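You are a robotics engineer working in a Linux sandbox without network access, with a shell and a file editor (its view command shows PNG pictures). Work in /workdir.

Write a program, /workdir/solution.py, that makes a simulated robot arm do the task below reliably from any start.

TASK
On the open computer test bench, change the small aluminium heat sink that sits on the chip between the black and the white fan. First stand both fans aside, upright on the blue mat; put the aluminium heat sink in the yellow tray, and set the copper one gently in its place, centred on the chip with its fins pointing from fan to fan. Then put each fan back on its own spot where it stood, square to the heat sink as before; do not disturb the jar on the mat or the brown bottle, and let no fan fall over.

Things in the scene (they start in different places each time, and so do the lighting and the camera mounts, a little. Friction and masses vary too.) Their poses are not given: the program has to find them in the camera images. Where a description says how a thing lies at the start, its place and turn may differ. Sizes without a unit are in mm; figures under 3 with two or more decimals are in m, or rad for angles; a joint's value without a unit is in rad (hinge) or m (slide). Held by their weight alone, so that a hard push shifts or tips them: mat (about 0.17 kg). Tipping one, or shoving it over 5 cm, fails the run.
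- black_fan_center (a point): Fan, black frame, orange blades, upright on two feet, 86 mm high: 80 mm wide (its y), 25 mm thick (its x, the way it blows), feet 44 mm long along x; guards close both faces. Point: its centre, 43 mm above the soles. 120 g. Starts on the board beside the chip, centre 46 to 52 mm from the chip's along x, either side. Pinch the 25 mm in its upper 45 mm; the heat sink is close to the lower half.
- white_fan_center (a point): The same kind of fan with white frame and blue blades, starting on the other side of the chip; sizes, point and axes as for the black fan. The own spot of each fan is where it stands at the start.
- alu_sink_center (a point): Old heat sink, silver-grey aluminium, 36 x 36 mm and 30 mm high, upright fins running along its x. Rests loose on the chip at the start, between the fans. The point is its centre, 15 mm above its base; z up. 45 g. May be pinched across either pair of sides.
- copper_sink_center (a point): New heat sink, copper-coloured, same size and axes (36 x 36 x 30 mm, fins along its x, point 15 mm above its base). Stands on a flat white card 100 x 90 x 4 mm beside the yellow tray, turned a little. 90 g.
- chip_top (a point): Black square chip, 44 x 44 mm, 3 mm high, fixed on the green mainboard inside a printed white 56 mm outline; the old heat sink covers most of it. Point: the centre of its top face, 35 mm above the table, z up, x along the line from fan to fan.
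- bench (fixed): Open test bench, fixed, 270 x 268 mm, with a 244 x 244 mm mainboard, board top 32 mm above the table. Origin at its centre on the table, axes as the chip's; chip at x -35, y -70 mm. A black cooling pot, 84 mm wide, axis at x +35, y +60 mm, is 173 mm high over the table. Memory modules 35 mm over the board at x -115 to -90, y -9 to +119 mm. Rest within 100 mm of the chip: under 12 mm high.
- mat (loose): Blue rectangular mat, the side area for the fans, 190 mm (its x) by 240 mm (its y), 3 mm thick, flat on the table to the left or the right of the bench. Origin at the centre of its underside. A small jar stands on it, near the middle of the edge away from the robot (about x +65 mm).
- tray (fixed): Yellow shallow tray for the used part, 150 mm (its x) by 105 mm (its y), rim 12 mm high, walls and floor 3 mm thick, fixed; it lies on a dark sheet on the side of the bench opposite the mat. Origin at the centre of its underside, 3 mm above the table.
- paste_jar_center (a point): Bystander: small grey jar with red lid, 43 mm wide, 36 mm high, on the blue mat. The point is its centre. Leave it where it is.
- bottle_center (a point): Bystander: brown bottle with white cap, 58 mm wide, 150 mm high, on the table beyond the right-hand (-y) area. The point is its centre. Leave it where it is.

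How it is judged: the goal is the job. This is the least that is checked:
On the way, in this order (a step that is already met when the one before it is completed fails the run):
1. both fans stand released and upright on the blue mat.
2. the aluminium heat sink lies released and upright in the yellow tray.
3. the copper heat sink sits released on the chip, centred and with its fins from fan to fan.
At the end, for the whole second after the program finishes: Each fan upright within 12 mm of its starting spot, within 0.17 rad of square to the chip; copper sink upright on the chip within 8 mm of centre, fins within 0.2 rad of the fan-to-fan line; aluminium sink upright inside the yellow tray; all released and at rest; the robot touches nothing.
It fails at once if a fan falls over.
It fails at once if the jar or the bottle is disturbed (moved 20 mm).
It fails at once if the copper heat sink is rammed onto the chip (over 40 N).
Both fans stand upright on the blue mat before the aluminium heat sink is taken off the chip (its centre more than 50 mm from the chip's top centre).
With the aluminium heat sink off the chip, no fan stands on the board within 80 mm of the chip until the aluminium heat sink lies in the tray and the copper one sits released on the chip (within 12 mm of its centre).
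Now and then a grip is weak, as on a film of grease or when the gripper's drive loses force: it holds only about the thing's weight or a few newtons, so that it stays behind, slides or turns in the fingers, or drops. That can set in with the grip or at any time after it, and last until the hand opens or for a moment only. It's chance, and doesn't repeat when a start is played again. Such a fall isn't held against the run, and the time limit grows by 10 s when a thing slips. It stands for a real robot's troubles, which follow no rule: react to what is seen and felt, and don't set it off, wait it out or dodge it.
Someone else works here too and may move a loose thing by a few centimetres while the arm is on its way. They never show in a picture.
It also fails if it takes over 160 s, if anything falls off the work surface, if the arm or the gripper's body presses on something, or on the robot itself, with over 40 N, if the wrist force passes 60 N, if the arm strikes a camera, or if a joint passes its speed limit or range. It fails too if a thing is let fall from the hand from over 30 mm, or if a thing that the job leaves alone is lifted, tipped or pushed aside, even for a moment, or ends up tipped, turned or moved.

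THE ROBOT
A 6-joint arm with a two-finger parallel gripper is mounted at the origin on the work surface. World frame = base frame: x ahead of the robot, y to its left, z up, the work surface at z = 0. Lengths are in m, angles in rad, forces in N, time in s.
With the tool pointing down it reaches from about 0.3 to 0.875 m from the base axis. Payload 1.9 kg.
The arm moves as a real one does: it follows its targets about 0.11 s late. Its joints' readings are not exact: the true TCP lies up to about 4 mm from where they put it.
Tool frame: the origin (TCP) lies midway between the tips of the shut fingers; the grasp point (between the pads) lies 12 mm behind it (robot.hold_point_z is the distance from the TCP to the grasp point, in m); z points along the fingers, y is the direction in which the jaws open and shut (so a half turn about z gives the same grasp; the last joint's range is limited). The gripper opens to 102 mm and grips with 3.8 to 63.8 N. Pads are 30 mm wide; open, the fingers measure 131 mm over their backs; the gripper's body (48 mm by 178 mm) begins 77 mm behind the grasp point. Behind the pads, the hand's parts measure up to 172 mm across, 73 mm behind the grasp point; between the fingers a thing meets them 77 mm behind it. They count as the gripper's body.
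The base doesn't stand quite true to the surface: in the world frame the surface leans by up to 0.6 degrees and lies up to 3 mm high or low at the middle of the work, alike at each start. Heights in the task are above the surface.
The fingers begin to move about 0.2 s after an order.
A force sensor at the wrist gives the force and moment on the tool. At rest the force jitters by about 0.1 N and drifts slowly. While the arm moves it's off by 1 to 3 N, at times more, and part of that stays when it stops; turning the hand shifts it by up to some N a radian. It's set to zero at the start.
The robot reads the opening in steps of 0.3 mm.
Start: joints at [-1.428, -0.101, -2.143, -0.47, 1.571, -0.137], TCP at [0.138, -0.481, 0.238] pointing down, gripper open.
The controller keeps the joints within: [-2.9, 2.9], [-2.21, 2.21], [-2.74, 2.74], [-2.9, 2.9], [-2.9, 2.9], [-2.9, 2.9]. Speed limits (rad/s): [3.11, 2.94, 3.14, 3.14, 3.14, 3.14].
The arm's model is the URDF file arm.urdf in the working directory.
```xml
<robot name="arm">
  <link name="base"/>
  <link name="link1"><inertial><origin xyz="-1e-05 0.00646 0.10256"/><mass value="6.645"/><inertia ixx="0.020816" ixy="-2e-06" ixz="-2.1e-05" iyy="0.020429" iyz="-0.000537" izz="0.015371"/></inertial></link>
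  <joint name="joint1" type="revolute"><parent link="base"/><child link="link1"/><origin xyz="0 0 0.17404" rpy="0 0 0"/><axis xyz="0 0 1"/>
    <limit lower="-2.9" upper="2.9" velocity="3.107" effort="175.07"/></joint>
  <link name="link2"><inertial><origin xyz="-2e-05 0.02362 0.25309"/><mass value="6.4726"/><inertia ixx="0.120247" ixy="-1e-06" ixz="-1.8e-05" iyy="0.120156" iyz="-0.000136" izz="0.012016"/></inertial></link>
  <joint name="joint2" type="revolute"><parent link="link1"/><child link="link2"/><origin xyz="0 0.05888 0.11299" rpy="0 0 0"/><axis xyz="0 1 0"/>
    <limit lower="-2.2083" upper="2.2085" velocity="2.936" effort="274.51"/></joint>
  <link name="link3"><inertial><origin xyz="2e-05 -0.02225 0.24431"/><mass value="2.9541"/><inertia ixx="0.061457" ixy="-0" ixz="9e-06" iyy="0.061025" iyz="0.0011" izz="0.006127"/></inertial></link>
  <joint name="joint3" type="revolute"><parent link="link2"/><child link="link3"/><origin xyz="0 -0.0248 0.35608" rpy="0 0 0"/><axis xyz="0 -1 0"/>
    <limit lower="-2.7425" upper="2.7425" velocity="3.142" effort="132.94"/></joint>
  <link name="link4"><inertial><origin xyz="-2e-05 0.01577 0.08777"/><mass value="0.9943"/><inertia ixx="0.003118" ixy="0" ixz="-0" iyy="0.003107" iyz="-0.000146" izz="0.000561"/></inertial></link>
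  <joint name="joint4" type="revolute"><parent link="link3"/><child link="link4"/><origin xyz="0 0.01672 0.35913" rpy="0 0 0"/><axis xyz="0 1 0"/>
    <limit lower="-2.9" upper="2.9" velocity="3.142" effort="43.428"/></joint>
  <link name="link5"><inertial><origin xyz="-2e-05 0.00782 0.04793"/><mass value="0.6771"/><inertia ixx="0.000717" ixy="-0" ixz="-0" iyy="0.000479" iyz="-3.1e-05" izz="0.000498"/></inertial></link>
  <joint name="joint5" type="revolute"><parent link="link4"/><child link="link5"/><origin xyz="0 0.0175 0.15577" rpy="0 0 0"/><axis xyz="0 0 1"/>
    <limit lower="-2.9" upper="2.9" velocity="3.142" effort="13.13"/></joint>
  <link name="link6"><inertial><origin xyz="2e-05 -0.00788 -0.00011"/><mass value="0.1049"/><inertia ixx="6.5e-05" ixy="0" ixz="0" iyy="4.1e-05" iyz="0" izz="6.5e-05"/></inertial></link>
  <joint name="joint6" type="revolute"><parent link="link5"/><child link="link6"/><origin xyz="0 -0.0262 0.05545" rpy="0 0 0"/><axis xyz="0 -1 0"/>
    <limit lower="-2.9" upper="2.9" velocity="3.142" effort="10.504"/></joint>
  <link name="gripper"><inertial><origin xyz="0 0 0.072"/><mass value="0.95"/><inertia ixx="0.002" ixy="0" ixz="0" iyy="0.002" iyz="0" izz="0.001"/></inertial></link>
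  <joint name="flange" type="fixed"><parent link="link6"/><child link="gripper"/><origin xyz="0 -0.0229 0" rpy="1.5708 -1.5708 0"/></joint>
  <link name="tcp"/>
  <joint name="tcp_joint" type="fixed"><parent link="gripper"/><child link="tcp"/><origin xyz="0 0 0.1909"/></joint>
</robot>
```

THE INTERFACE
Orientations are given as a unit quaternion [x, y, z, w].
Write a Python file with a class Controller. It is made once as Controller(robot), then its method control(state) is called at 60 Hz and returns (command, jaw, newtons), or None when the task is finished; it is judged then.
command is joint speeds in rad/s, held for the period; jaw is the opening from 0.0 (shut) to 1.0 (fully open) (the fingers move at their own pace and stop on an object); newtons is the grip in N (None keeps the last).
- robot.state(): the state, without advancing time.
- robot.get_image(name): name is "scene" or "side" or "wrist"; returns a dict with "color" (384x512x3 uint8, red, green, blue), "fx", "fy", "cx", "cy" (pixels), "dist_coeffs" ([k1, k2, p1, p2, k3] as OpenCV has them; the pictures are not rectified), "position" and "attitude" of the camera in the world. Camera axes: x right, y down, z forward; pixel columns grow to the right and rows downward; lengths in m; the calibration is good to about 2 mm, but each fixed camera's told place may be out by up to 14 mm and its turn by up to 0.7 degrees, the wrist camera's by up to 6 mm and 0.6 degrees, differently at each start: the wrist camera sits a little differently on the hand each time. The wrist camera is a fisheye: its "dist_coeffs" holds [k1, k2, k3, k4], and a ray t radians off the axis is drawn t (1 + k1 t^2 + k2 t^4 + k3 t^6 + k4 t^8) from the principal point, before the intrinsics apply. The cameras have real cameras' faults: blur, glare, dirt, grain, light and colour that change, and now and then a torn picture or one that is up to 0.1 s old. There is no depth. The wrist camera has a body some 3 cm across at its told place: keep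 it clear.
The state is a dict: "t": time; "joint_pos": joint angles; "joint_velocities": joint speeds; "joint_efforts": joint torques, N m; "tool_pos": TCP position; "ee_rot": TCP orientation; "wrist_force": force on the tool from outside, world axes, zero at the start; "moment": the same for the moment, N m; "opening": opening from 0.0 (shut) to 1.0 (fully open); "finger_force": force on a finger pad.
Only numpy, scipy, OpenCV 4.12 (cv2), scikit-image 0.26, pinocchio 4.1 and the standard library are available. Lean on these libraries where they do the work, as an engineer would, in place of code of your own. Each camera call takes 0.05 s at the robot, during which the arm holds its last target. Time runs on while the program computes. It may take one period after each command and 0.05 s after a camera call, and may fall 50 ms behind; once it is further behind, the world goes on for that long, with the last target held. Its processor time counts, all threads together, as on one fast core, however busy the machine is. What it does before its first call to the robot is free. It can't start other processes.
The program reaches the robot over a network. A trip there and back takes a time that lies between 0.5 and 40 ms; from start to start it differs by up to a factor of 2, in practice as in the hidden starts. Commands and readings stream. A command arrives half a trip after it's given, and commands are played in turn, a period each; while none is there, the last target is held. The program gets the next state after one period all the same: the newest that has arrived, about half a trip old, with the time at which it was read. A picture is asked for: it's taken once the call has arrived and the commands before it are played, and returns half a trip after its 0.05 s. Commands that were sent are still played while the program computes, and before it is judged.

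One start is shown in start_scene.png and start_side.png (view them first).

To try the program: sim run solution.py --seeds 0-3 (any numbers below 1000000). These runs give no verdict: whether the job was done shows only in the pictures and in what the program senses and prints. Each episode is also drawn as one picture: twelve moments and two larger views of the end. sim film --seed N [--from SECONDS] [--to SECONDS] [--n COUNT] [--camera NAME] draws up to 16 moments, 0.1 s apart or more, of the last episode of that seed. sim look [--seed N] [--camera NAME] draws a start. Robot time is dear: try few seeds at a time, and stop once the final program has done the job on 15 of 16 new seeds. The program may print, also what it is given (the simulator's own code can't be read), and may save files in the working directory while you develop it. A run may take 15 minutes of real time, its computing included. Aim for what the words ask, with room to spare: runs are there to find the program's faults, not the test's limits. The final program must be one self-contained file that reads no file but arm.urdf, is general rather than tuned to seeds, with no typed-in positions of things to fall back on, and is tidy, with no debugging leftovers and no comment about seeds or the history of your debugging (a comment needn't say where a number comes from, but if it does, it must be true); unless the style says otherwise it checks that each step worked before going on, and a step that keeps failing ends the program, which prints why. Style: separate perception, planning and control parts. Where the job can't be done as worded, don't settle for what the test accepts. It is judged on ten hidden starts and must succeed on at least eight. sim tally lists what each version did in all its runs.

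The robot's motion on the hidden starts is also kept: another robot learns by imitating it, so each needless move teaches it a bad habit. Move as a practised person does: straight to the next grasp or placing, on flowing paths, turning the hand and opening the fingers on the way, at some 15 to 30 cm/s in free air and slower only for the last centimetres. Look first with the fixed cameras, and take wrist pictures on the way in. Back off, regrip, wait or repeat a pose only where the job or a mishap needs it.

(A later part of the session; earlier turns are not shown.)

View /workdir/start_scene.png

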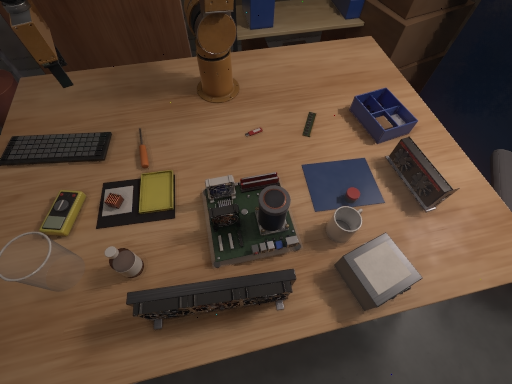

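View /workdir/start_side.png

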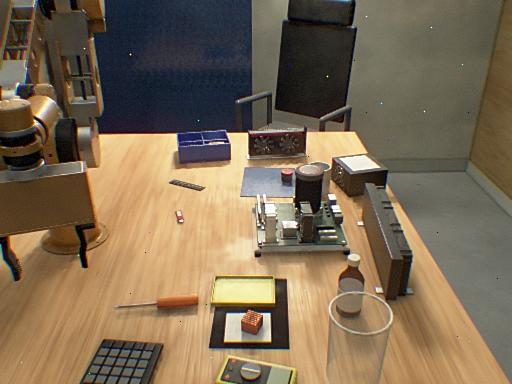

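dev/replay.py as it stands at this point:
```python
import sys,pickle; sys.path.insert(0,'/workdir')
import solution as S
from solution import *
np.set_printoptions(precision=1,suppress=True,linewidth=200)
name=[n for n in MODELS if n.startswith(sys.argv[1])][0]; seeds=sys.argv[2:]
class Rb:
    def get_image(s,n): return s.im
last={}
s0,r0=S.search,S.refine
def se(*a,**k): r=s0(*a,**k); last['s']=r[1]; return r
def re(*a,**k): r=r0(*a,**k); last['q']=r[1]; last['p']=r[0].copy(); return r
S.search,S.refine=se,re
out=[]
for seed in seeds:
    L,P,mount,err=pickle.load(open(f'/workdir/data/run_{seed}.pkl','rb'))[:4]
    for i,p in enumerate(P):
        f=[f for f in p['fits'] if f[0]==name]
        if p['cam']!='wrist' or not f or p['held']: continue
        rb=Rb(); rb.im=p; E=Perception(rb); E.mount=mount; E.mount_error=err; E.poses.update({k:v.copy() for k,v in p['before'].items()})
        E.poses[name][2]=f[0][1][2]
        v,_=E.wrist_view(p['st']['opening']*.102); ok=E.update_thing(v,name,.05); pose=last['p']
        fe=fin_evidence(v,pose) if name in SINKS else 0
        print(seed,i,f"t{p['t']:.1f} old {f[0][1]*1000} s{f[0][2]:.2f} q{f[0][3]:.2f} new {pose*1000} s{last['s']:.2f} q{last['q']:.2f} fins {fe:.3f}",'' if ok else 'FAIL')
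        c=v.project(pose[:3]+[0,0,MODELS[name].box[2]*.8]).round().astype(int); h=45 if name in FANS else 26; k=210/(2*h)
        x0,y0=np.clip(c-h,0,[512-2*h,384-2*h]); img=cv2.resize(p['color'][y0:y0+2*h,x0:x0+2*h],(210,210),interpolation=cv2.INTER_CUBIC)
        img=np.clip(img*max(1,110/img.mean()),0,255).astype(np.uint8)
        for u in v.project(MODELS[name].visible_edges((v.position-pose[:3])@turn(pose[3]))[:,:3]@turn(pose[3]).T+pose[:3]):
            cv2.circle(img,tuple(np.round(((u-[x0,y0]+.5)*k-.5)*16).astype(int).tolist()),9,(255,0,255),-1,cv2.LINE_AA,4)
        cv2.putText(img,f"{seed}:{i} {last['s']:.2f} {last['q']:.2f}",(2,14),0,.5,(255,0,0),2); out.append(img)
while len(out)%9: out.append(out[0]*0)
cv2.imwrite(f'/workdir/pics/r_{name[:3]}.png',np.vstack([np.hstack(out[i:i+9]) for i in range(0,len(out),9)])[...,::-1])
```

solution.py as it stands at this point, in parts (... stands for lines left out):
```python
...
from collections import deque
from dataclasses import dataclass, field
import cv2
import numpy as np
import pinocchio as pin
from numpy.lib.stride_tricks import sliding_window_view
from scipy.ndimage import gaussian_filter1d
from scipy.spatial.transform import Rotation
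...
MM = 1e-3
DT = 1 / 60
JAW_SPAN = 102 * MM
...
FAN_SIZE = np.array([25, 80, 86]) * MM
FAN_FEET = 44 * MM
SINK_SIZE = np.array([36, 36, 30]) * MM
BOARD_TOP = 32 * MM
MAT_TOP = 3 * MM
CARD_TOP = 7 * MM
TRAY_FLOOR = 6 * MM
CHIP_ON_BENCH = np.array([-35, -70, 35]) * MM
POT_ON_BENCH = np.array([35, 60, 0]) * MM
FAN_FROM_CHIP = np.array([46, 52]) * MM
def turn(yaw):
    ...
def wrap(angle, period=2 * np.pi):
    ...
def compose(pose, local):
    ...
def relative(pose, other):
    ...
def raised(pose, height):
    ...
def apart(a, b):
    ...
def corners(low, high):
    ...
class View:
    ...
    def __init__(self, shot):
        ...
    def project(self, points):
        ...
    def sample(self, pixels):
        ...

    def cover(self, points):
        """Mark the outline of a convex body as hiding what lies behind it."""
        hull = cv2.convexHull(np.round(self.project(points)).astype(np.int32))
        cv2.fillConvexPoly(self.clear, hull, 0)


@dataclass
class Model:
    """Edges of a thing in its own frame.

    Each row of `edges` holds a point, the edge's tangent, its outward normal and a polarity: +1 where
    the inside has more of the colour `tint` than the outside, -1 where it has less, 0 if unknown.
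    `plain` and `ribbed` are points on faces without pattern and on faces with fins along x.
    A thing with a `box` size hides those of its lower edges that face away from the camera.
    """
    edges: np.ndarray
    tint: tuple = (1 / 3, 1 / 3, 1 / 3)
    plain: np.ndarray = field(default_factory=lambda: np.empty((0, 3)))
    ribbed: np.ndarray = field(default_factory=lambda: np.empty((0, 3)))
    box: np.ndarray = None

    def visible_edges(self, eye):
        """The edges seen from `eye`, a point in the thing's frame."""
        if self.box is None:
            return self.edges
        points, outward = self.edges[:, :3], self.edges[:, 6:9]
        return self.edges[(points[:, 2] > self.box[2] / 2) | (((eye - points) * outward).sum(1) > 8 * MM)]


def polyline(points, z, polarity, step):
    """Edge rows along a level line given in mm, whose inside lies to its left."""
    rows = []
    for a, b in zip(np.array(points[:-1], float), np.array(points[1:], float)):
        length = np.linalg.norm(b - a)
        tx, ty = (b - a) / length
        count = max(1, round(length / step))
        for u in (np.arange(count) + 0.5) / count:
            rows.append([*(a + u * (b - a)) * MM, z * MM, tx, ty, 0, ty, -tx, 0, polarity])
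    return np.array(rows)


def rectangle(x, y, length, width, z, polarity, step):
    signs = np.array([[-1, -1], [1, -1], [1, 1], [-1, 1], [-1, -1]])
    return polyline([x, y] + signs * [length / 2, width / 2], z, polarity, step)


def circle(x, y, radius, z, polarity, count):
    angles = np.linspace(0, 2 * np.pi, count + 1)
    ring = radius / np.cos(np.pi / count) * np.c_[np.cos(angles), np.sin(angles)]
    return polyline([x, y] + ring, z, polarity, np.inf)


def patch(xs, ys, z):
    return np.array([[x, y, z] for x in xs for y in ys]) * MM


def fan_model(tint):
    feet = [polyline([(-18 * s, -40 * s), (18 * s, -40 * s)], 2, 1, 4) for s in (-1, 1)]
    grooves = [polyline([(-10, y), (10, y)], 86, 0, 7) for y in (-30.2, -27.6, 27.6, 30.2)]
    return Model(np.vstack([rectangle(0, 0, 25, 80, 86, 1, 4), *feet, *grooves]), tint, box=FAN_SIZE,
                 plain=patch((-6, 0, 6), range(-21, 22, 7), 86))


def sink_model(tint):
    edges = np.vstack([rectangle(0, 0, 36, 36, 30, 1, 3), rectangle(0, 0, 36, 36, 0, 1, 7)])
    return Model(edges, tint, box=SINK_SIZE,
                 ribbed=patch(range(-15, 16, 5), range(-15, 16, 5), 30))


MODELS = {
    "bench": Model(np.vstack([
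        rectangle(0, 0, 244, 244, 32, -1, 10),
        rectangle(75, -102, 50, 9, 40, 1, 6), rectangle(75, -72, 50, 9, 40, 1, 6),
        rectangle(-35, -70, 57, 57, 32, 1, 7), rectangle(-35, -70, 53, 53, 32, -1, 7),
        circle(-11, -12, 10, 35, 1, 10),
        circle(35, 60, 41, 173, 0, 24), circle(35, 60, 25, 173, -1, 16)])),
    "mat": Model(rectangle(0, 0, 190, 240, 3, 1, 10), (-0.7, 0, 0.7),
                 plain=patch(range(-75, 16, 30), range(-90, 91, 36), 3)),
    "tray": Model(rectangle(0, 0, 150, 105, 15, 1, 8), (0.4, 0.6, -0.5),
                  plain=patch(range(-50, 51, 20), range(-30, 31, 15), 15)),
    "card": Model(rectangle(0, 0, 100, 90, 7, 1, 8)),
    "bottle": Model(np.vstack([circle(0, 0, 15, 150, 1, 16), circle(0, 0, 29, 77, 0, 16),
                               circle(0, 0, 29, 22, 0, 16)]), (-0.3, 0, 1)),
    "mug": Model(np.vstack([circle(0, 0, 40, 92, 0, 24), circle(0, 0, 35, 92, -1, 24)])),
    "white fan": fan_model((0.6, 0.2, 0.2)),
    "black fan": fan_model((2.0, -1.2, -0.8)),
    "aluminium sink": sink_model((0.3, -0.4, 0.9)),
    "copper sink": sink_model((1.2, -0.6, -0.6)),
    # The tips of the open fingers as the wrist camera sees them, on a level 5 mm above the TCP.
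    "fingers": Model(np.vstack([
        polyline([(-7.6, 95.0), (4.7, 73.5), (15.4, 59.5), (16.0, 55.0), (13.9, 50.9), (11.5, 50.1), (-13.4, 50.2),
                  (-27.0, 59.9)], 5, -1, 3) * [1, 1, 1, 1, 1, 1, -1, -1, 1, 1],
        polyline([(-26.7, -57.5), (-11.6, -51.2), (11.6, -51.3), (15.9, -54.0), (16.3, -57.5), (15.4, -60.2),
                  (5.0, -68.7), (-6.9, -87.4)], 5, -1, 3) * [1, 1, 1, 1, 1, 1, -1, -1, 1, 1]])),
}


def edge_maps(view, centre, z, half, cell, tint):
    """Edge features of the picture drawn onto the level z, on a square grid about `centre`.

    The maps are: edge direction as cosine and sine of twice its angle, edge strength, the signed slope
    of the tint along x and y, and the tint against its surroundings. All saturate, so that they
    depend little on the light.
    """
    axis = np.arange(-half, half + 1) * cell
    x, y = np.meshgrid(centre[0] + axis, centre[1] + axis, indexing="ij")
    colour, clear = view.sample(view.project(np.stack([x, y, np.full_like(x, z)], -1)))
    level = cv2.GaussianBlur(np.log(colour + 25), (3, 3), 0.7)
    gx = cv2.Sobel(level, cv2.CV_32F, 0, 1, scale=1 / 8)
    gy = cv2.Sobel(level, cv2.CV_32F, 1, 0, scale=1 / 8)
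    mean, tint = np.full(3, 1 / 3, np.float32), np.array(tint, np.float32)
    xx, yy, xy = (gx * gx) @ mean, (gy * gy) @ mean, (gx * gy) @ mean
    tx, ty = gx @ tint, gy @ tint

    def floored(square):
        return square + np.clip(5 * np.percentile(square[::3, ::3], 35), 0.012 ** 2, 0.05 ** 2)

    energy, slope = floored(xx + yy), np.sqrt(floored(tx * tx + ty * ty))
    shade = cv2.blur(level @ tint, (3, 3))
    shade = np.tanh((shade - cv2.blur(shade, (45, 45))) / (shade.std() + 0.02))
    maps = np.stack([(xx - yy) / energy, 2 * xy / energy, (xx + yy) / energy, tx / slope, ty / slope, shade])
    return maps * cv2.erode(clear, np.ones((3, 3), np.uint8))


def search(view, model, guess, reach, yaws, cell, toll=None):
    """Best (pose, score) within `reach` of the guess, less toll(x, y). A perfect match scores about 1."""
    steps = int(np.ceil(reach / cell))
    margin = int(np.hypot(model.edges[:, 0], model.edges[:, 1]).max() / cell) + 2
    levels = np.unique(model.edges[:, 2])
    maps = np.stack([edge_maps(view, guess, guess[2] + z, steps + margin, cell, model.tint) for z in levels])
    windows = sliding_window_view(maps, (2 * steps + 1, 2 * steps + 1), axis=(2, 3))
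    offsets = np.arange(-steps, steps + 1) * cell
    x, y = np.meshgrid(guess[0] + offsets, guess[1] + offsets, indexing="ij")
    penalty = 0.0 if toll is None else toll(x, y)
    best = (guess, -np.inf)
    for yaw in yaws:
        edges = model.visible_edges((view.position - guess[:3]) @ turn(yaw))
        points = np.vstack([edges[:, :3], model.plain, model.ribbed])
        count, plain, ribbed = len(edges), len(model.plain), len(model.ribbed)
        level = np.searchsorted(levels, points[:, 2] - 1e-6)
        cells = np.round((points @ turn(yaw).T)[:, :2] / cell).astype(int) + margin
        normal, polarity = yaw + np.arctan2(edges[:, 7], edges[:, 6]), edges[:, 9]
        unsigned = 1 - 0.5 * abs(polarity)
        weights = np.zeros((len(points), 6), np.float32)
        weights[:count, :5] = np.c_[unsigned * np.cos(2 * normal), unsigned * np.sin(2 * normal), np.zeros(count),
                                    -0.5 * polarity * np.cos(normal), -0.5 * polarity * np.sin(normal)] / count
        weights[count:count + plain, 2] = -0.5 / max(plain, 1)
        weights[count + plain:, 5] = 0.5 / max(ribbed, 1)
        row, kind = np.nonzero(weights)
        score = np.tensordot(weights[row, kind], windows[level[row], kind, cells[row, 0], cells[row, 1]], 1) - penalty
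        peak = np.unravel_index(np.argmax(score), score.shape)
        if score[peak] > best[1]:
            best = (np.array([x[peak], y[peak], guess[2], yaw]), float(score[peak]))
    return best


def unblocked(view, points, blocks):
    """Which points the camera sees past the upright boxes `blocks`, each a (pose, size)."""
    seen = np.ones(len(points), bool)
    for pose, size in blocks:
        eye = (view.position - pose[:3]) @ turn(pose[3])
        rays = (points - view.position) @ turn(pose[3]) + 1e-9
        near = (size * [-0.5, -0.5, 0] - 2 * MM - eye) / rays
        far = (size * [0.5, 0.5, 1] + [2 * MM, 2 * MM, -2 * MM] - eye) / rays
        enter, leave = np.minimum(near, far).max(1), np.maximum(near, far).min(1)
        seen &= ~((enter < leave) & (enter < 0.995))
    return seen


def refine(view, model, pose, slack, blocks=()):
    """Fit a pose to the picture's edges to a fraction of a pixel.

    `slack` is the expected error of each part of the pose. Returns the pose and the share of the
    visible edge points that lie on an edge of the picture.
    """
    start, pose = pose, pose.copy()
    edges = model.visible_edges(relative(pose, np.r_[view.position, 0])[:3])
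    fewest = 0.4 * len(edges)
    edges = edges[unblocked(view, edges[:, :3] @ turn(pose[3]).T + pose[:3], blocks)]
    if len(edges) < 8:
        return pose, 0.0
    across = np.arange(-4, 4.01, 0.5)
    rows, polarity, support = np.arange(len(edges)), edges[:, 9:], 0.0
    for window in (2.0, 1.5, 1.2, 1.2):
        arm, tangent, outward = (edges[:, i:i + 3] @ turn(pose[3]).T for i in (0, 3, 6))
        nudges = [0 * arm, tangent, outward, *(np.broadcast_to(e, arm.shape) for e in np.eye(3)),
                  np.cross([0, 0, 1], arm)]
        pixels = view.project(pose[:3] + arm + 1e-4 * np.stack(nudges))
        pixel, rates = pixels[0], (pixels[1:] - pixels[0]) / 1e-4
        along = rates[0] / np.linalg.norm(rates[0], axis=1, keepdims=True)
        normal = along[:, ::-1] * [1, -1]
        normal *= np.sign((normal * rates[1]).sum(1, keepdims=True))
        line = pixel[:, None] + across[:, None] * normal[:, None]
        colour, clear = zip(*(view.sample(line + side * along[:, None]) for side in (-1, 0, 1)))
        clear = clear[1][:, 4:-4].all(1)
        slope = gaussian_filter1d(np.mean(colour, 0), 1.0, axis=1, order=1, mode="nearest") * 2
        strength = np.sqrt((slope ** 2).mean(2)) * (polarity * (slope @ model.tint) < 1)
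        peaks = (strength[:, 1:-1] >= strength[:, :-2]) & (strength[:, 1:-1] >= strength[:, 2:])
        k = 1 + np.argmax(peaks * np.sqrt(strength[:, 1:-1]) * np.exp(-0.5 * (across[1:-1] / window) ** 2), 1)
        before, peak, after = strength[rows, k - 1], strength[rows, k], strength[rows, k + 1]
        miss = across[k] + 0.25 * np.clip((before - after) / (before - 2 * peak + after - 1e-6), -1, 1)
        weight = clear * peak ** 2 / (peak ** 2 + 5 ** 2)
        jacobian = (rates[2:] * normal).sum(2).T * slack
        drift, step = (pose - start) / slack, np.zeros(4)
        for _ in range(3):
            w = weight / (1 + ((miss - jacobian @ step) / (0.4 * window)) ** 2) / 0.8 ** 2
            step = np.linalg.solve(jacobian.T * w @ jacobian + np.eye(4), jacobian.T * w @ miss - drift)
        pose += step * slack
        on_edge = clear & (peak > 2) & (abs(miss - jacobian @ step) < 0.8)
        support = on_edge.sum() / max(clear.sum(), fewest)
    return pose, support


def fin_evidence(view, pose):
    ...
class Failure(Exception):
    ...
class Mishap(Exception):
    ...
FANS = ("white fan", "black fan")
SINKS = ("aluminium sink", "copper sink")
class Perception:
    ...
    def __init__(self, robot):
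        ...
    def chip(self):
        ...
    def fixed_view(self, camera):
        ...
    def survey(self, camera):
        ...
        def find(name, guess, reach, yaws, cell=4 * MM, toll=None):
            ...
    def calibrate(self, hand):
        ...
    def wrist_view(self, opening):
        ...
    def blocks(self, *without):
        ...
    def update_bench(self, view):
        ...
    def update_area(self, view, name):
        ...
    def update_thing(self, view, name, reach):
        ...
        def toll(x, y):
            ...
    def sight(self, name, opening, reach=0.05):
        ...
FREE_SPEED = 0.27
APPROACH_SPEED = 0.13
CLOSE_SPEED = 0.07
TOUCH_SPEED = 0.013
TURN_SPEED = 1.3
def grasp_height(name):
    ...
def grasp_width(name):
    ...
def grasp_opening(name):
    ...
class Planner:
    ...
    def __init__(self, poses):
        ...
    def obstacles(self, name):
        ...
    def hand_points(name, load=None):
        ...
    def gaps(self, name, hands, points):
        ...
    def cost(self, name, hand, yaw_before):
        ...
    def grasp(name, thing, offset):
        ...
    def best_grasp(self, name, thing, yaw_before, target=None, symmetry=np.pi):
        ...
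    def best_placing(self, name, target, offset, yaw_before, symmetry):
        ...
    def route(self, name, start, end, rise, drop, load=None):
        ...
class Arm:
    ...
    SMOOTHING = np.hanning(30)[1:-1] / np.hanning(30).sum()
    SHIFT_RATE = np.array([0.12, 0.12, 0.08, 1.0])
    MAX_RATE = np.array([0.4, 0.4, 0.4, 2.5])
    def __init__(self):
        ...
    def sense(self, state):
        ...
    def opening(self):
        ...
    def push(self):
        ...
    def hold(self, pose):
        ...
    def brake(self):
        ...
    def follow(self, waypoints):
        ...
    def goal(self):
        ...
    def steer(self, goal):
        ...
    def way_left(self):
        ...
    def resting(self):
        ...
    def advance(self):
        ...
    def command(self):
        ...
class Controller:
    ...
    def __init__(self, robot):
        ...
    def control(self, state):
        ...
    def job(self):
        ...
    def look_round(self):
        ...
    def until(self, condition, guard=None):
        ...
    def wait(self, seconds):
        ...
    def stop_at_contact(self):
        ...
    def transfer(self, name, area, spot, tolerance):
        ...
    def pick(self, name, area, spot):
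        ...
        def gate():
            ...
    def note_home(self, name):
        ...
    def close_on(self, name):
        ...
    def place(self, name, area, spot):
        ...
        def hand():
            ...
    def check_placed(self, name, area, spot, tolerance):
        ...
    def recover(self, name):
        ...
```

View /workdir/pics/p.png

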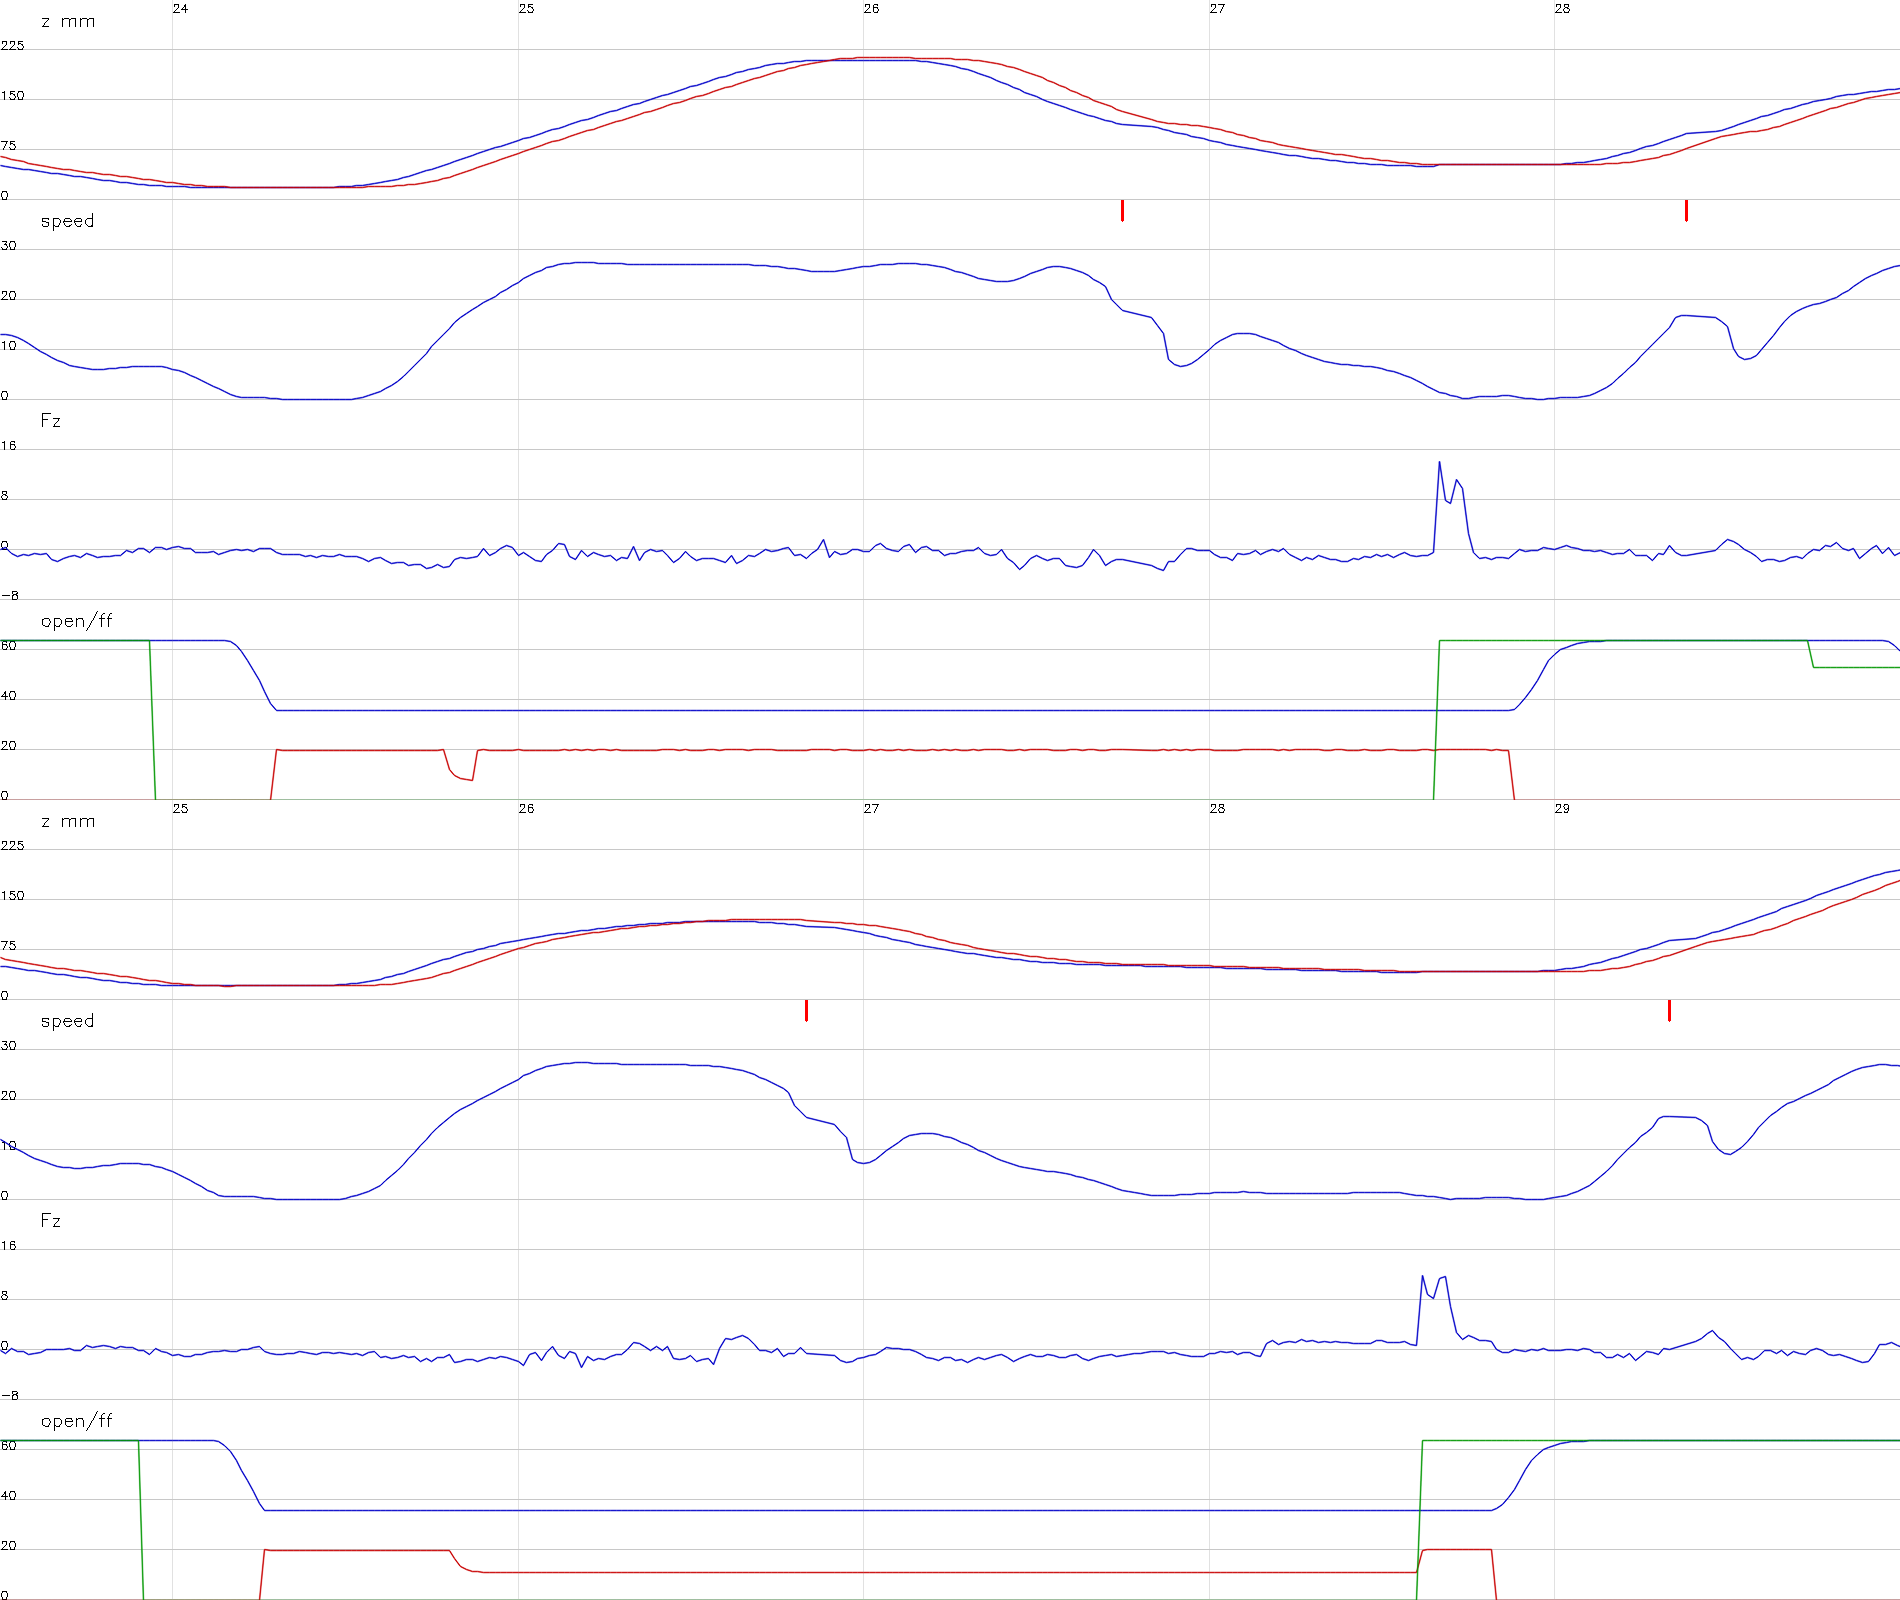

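```bash
cd /workdir; cp solution.py dev/v2.py; python - <<'E'
s=open('solution.py').read()
def R(a,b):
    global s
    assert s.count(a)==1,(s.count(a),a); s=s.replace(a,b)
def S(a,b,new):
    global s
    i=s.index(a); j=s.index(b,i) if b else len(s); s=s[:i]+new+s[j:]
S('@dataclass','def edge_maps','''@dataclass
class Model:
    """Edges of a thing in its own frame.

    Each row of `edges` holds a point, the edge's tangent, its outward normal, a polarity and a band.
    The polarity is +1 where the inside has more of the colour `tint` than the outside, -1 where it has
    less, 0 if unknown; the band is how far to either side that difference lasts, if it is broad.
    `plain` are points on faces without pattern. A thing with a `box` size hides those of its lower
    edges that face away from the camera.
    """
    edges: np.ndarray
    tint: tuple = (1 / 3, 1 / 3, 1 / 3)
    plain: np.ndarray = field(default_factory=lambda: np.empty((0, 3)))
    box: np.ndarray = None

    def visible_edges(self, eye):
        """The edges seen from `eye`, a point in the thing's frame. A crease has no band."""
        if self.box is None:
            return self.edges
        edges = self.edges.copy()
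        top = edges[:, 2] > self.box[2] / 2
        facing = ((eye - edges[:, :3]) * edges[:, 6:9]).sum(1) > 8 * MM
        edges[top & facing, 10] = 0
        return edges[top | facing]


def polyline(points, z, polarity, step, band=0):
    """Edge rows along a level line given in mm, whose inside lies to its left."""
    rows = []
    for a, b in zip(np.array(points[:-1], float), np.array(points[1:], float)):
        length = np.linalg.norm(b - a)
        tx, ty = (b - a) / length
        count = max(1, round(length / step))
        for u in (np.arange(count) + 0.5) / count:
            rows.append([*(a + u * (b - a)) * MM, z * MM, tx, ty, 0, ty, -tx, 0, polarity, band * MM])
    return np.array(rows)


def rectangle(x, y, length, width, z, polarity, step, band=0):
    signs = np.array([[-1, -1], [1, -1], [1, 1], [-1, 1], [-1, -1]])
    return polyline([x, y] + signs * [length / 2, width / 2], z, polarity, step, band)


def circle(x, y, radius, z, polarity, count, band=0):
    angles = np.linspace(0, 2 * np.pi, count + 1)
    ring = radius / np.cos(np.pi / count) * np.c_[np.cos(angles), np.sin(angles)]
    return polyline([x, y] + ring, z, polarity, np.inf, band)


def patch(xs, ys, z):
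    return np.array([[x, y, z] for x in xs for y in ys]) * MM


def fan_model(tint):
    feet = [polyline([(-18 * s, -40 * s), (18 * s, -40 * s)], 2, 1, 4) for s in (-1, 1)]
    grooves = [polyline([(-10, y), (10, y)], 86, 0, 7) for y in (-30.2, -27.6, 27.6, 30.2)]
    return Model(np.vstack([rectangle(0, 0, 25, 80, 86, 1, 4), *feet, *grooves]), tint,
                 patch((-6, 0, 6), range(-21, 22, 7), 86), FAN_SIZE)


def sink_model(tint):
    edges = np.vstack([rectangle(0, 0, 36, 36, 30, 1, 3, band=4), rectangle(0, 0, 36, 36, 0, 1, 5, band=4)])
    return Model(edges, tint, box=SINK_SIZE)


MODELS = {
    "bench": Model(np.vstack([
        rectangle(0, 0, 244, 244, 32, -1, 10, band=6),                                          # board
        rectangle(75, -102, 50, 9, 40, 1, 6, band=5), rectangle(75, -72, 50, 9, 40, 1, 6, band=5),  # white slots
        rectangle(-35, -70, 57, 57, 32, 1, 7), rectangle(-35, -70, 53, 53, 32, -1, 7),          # printed outline
        circle(-11, -12, 10, 35, 1, 12, band=5),                                                # coin cell
        circle(35, 60, 41, 173, 0, 24), circle(35, 60, 25, 173, -1, 16)]),                      # top of the pot
        (1.3, -1.0, 0.4)),
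    "mat": Model(rectangle(0, 0, 190, 240, 3, 1, 10), (-0.7, 0, 0.7),
                 patch(range(-75, 16, 30), range(-90, 91, 36), 3)),
    "tray": Model(rectangle(0, 0, 150, 105, 15, 1, 8), (0.4, 0.6, -0.5),
                  patch(range(-50, 51, 20), range(-30, 31, 15), 15)),
    "card": Model(rectangle(0, 0, 100, 90, 7, 1, 8)),
    "bottle": Model(np.vstack([circle(0, 0, 15, 150, 1, 16), circle(0, 0, 29, 77, 0, 16),
                               circle(0, 0, 29, 22, 0, 16)]), (-0.3, 0, 1)),
    "mug": Model(np.vstack([circle(0, 0, 40, 92, 0, 24), circle(0, 0, 35, 92, -1, 24)])),
    "white fan": fan_model((0.6, 0.2, 0.2)),
    "black fan": fan_model((2.0, -1.2, -0.8)),
    "aluminium sink": sink_model((0.3, -0.4, 0.9)),
    "copper sink": sink_model((1.2, -0.6, -0.6)),
    # The tips of the open fingers as the wrist camera sees them, drawn onto a level 5 mm above the TCP.
    "fingers": Model(np.vstack([
        polyline([(-27.0, 59.9), (-13.4, 50.2), (11.5, 50.1), (13.9, 50.9), (16.0, 55.0), (15.4, 59.5),
                  (4.7, 73.5), (-7.6, 95.0)], 5, -1, 3),
        polyline([(-6.9, -87.4), (5.0, -68.7), (15.4, -60.2), (16.3, -57.5), (15.9, -54.0), (11.6, -51.3),
                  (-11.6, -51.2), (-26.7, -57.5)], 5, -1, 3)])),
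}


''')
i=s.index('def unblocked');j=s.index('def refine'); ub=s[i:j]; s=s[:i]+s[j:]
S('def search(','def refine',ub+'''def edges_in_view(view, model, pose, blocks):
    edges = model.visible_edges((view.position - pose[:3]) @ turn(pose[3]))
    return edges[unblocked(view, edges[:, :3] @ turn(pose[3]).T + pose[:3], blocks)]


def template(edges, plain, yaw):
    """What to look for in the edge maps at this yaw, as arrays of points, map numbers and weights."""
    points, normal, polarity = edges[:, :3], yaw + np.arctan2(edges[:, 7], edges[:, 6]), edges[:, 9]
    unsigned, signed = (1 - 0.5 * abs(polarity)) / len(edges), -0.5 * polarity / len(edges)
    banded = edges[:, 10] > 0
    band, contrast = (edges[:, 6:9] * edges[:, 10:])[banded], 0.35 * polarity[banded] / max(banded.sum(), 1)
    terms = [(points, 0, unsigned * np.cos(2 * normal)), (points, 1, unsigned * np.sin(2 * normal)),
             (plain, 2, np.full(len(plain), -0.5 / max(len(plain), 1))),
             (points, 3, signed * np.cos(normal)), (points, 4, signed * np.sin(normal)),
             (points[banded] - band, 5, contrast), (points[banded] + band, 5, -contrast)]
    return (np.vstack([p for p, _, _ in terms]) @ turn(yaw).T,
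            np.concatenate([np.full(len(p), number) for p, number, _ in terms]),
            np.concatenate([weight for _, _, weight in terms]).astype(np.float32))


def search(view, model, guess, reach, yaws, cell, toll=None, blocks=()):
    """Best (pose, score) within `reach` of the guess, less toll(x, y). A clear match scores about 1."""
    steps = int(np.ceil(reach / cell))
    margin = int((np.hypot(model.edges[:, 0], model.edges[:, 1]) + model.edges[:, 10]).max() / cell) + 2
    levels = np.unique(model.edges[:, 2])
    maps = np.stack([edge_maps(view, guess, guess[2] + z, steps + margin, cell, model.tint) for z in levels])
    windows = sliding_window_view(maps, (2 * steps + 1, 2 * steps + 1), axis=(2, 3))
    offsets = np.arange(-steps, steps + 1) * cell
    x, y = np.meshgrid(guess[0] + offsets, guess[1] + offsets, indexing="ij")
    penalty = 0.0 if toll is None else toll(x, y)
    best = (guess, -np.inf)
    for yaw in yaws:
        edges = edges_in_view(view, model, np.r_[guess[:3], yaw], blocks)
        points, numbers, weights = template(edges, model.plain, yaw)
        level = np.searchsorted(levels, points[:, 2] - 1e-6)
        cells = np.round(points[:, :2] / cell).astype(int) + margin
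        score = np.tensordot(weights, windows[level, numbers, cells[:, 0], cells[:, 1]], 1) - penalty
        peak = np.unravel_index(np.argmax(score), score.shape)
        if score[peak] > best[1]:
            best = (np.array([x[peak], y[peak], guess[2], yaw]), float(score[peak]))
    return best


''')
S("    edges = model.visible_edges(relative(pose","    if len(edges) < 8","""    edges = edges_in_view(view, model, pose, blocks)
    fewest = 0.4 * len(edges_in_view(view, model, pose, ()))
""")
R("edges[:, 9:], 0.0","edges[:, 9:10], 0.0")
open('solution.py','w').write(s)
E
cat > dev/bt.py <<'E'
import sys,pickle,time; sys.path.insert(0,'/workdir')
from solution import *
rng=np.random.default_rng(0)
class Rb:
    def get_image(s,n): return s.im
for seed in sys.argv[1:]:
    L,P,mount,err=pickle.load(open(f'/workdir/data/run_{seed}.pkl','rb'))[:4]
    res=[];b0=P[1]['before']
    for i,p in enumerate(P):
        if p['cam']!='wrist' or not any(f[0]=='bench' for f in p['fits']): continue
        rb=Rb(); rb.im=p; E=Perception(rb); E.mount=mount; E.mount_error=err; E.poses.update(p['before'] if i>2 and seed!='10' else b0)
        v,_=E.wrist_view(p['st']['opening']*.102); g=b0['bench'].copy(); g[2]=E.poses['bench'][2]; t=time.time()
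        a,sa=search(v,MODELS['bench'],g,.04,[g[3]],.003,None,E.blocks()); t=time.time()-t
        b,sb=search(v,MODELS['bench'],g,.04,[g[3]],.003,lambda x,y:np.hypot(x-a[0],y-a[1])<.012,E.blocks())
        a,q=refine(v,MODELS['bench'],a,np.array([.005,.005,.004,.03]),E.blocks())
        res.append((a,sa,sb,q))
    m=np.median([r[0] for r in res],0)
    print(seed,'scene err',((m-b0['bench'])*1e3).round(0),'%.0fms'%(t*1e3),' '.join(f'[{apart(a,m)*1e3:.0f} {sa:.2f}/{sb:.2f} q{q:.2f}]' for a,sa,sb,q in res[:9]))
E
python dev/bt.py 0 1 2 3 4 5 6 7 8 9 10 11;  python dev/replay.py cop 0 1 3 4 5 6 7 8 9 10 11 >/dev/null; python dev/replay.py alu 0 1 3 4 5 6 7 8 9 10 11 >/dev/null
```

View /workdir/pics/r_cop.png

View /workdir/pics/r_alu.png

```text
0 scene err [12.  0.  4. 25.] 8ms [1 0.66/0.42 q0.81] [1 0.69/0.45 q0.92] [0 0.57/0.34 q0.85] [0 0.72/0.42 q0.79] [1 0.62/0.42 q0.77] [0 0.76/0.43 q0.88] [1 0.37/0.34 q0.86] [1 0.43/0.35 q0.89] [1 0.43/0.34 q0.88]
1 scene err [-6. -0.  5. -1.] 8ms [0 0.63/0.42 q0.79] [0 0.63/0.43 q0.83] [1 0.78/0.48 q0.75] [0 0.73/0.44 q0.72] [0 0.81/0.43 q0.82] [0 0.74/0.40 q0.85] [0 0.58/0.36 q0.78] [0 0.69/0.40 q0.84] [0 0.70/0.44 q0.79]
2 scene err [  0. -10.   4.   8.] 8ms [1 0.68/0.54 q0.81] [1 0.61/0.39 q0.78] [1 0.79/0.46 q0.69] [0 0.72/0.44 q0.88] [0 0.68/0.43 q0.81] [0 0.68/0.46 q0.83] [0 0.69/0.44 q0.86] [0 0.69/0.43 q0.85] [0 0.67/0.44 q0.82]
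3 scene err [-4. -0.  4. 14.] 8ms [0 0.66/0.47 q0.84] [0 0.65/0.39 q0.79] [0 0.49/0.39 q0.79] [0 0.74/0.51 q0.90] [1 0.54/0.42 q0.81] [0 0.74/0.43 q0.76] [0 0.76/0.44 q0.88] [0 0.72/0.49 q0.83] [0 0.63/0.40 q0.82]
4 scene err [10.  0.  3. 18.] 7ms [1 0.64/0.49 q0.86] [1 0.68/0.42 q0.91] [0 0.73/0.43 q0.76] [0 0.74/0.45 q0.85] [0 0.85/0.49 q0.83] [0 0.82/0.47 q0.91] [0 0.73/0.44 q0.88] [0 0.72/0.45 q0.89] [0 0.63/0.38 q0.78]
5 scene err [-2.  6.  3. 15.] 8ms [0 0.62/0.49 q0.71] [0 0.65/0.48 q0.85] [0 0.50/0.41 q0.79] [0 0.67/0.48 q0.84] [1 0.45/0.44 q0.78] [0 0.75/0.49 q0.85] [0 0.70/0.48 q0.85] [0 0.71/0.51 q0.89] [0 0.69/0.48 q0.73]
6 scene err [-3. -2.  3. -0.] 8ms [1 0.71/0.46 q0.83] [1 0.59/0.41 q0.69] [0 0.67/0.43 q0.69] [1 0.62/0.41 q0.73] [0 0.65/0.41 q0.74] [0 0.63/0.39 q0.74] [1 0.73/0.42 q0.84] [0 0.79/0.49 q0.72] [0 0.85/0.46 q0.75]
7 scene err [ 7. -6.  5. 23.] 8ms [1 0.62/0.45 q0.86] [1 0.57/0.36 q0.80] [0 0.75/0.49 q0.73] [0 0.67/0.42 q0.83] [0 0.76/0.45 q0.88] [0 0.78/0.43 q0.87] [0 0.73/0.42 q0.88] [0 0.66/0.41 q0.79] [0 0.53/0.31 q0.68]
8 scene err [-16.   4.   4.   1.] 8ms [1 0.65/0.42 q0.71] [0 0.65/0.42 q0.86] [1 0.53/0.44 q0.84] [1 0.70/0.50 q0.83] [1 0.54/0.40 q0.89] [0 0.78/0.46 q0.89] [0 0.77/0.45 q0.86] [0 0.71/0.50 q0.88] [0 0.59/0.44 q0.75]
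9 scene err [ 6. -7.  4. 13.] 7ms [0 0.70/0.47 q0.69] [1 0.69/0.40 q0.83] [1 0.51/0.37 q0.85] [0 0.69/0.41 q0.77] [0 0.61/0.39 q0.91] [0 0.77/0.44 q0.88] [1 0.72/0.45 q0.84] [0 0.71/0.44 q0.79] [0 0.62/0.40 q0.85]
10 scene err [ -2. -10.   4.   9.] 8ms [1 0.69/0.51 q0.85] [1 0.65/0.49 q0.79] [1 0.59/0.47 q0.83] [1 0.37/0.26 q0.55] [1 0.59/0.40 q0.85] [27 0.33/0.32 q0.48] [0 0.67/0.44 q0.86] [1 0.77/0.55 q0.66] [1 0.47/0.44 q0.80]
11 scene err [4. 9. 3. 8.] 8ms [1 0.69/0.49 q0.82] [0 0.62/0.42 q0.88] [1 0.79/0.49 q0.79] [0 0.70/0.45 q0.89] [0 0.82/0.52 q0.75] [0 0.81/0.46 q0.82] [1 0.77/0.44 q0.89] [0 0.68/0.48 q0.82] [0 0.59/0.38 q0.78]
```

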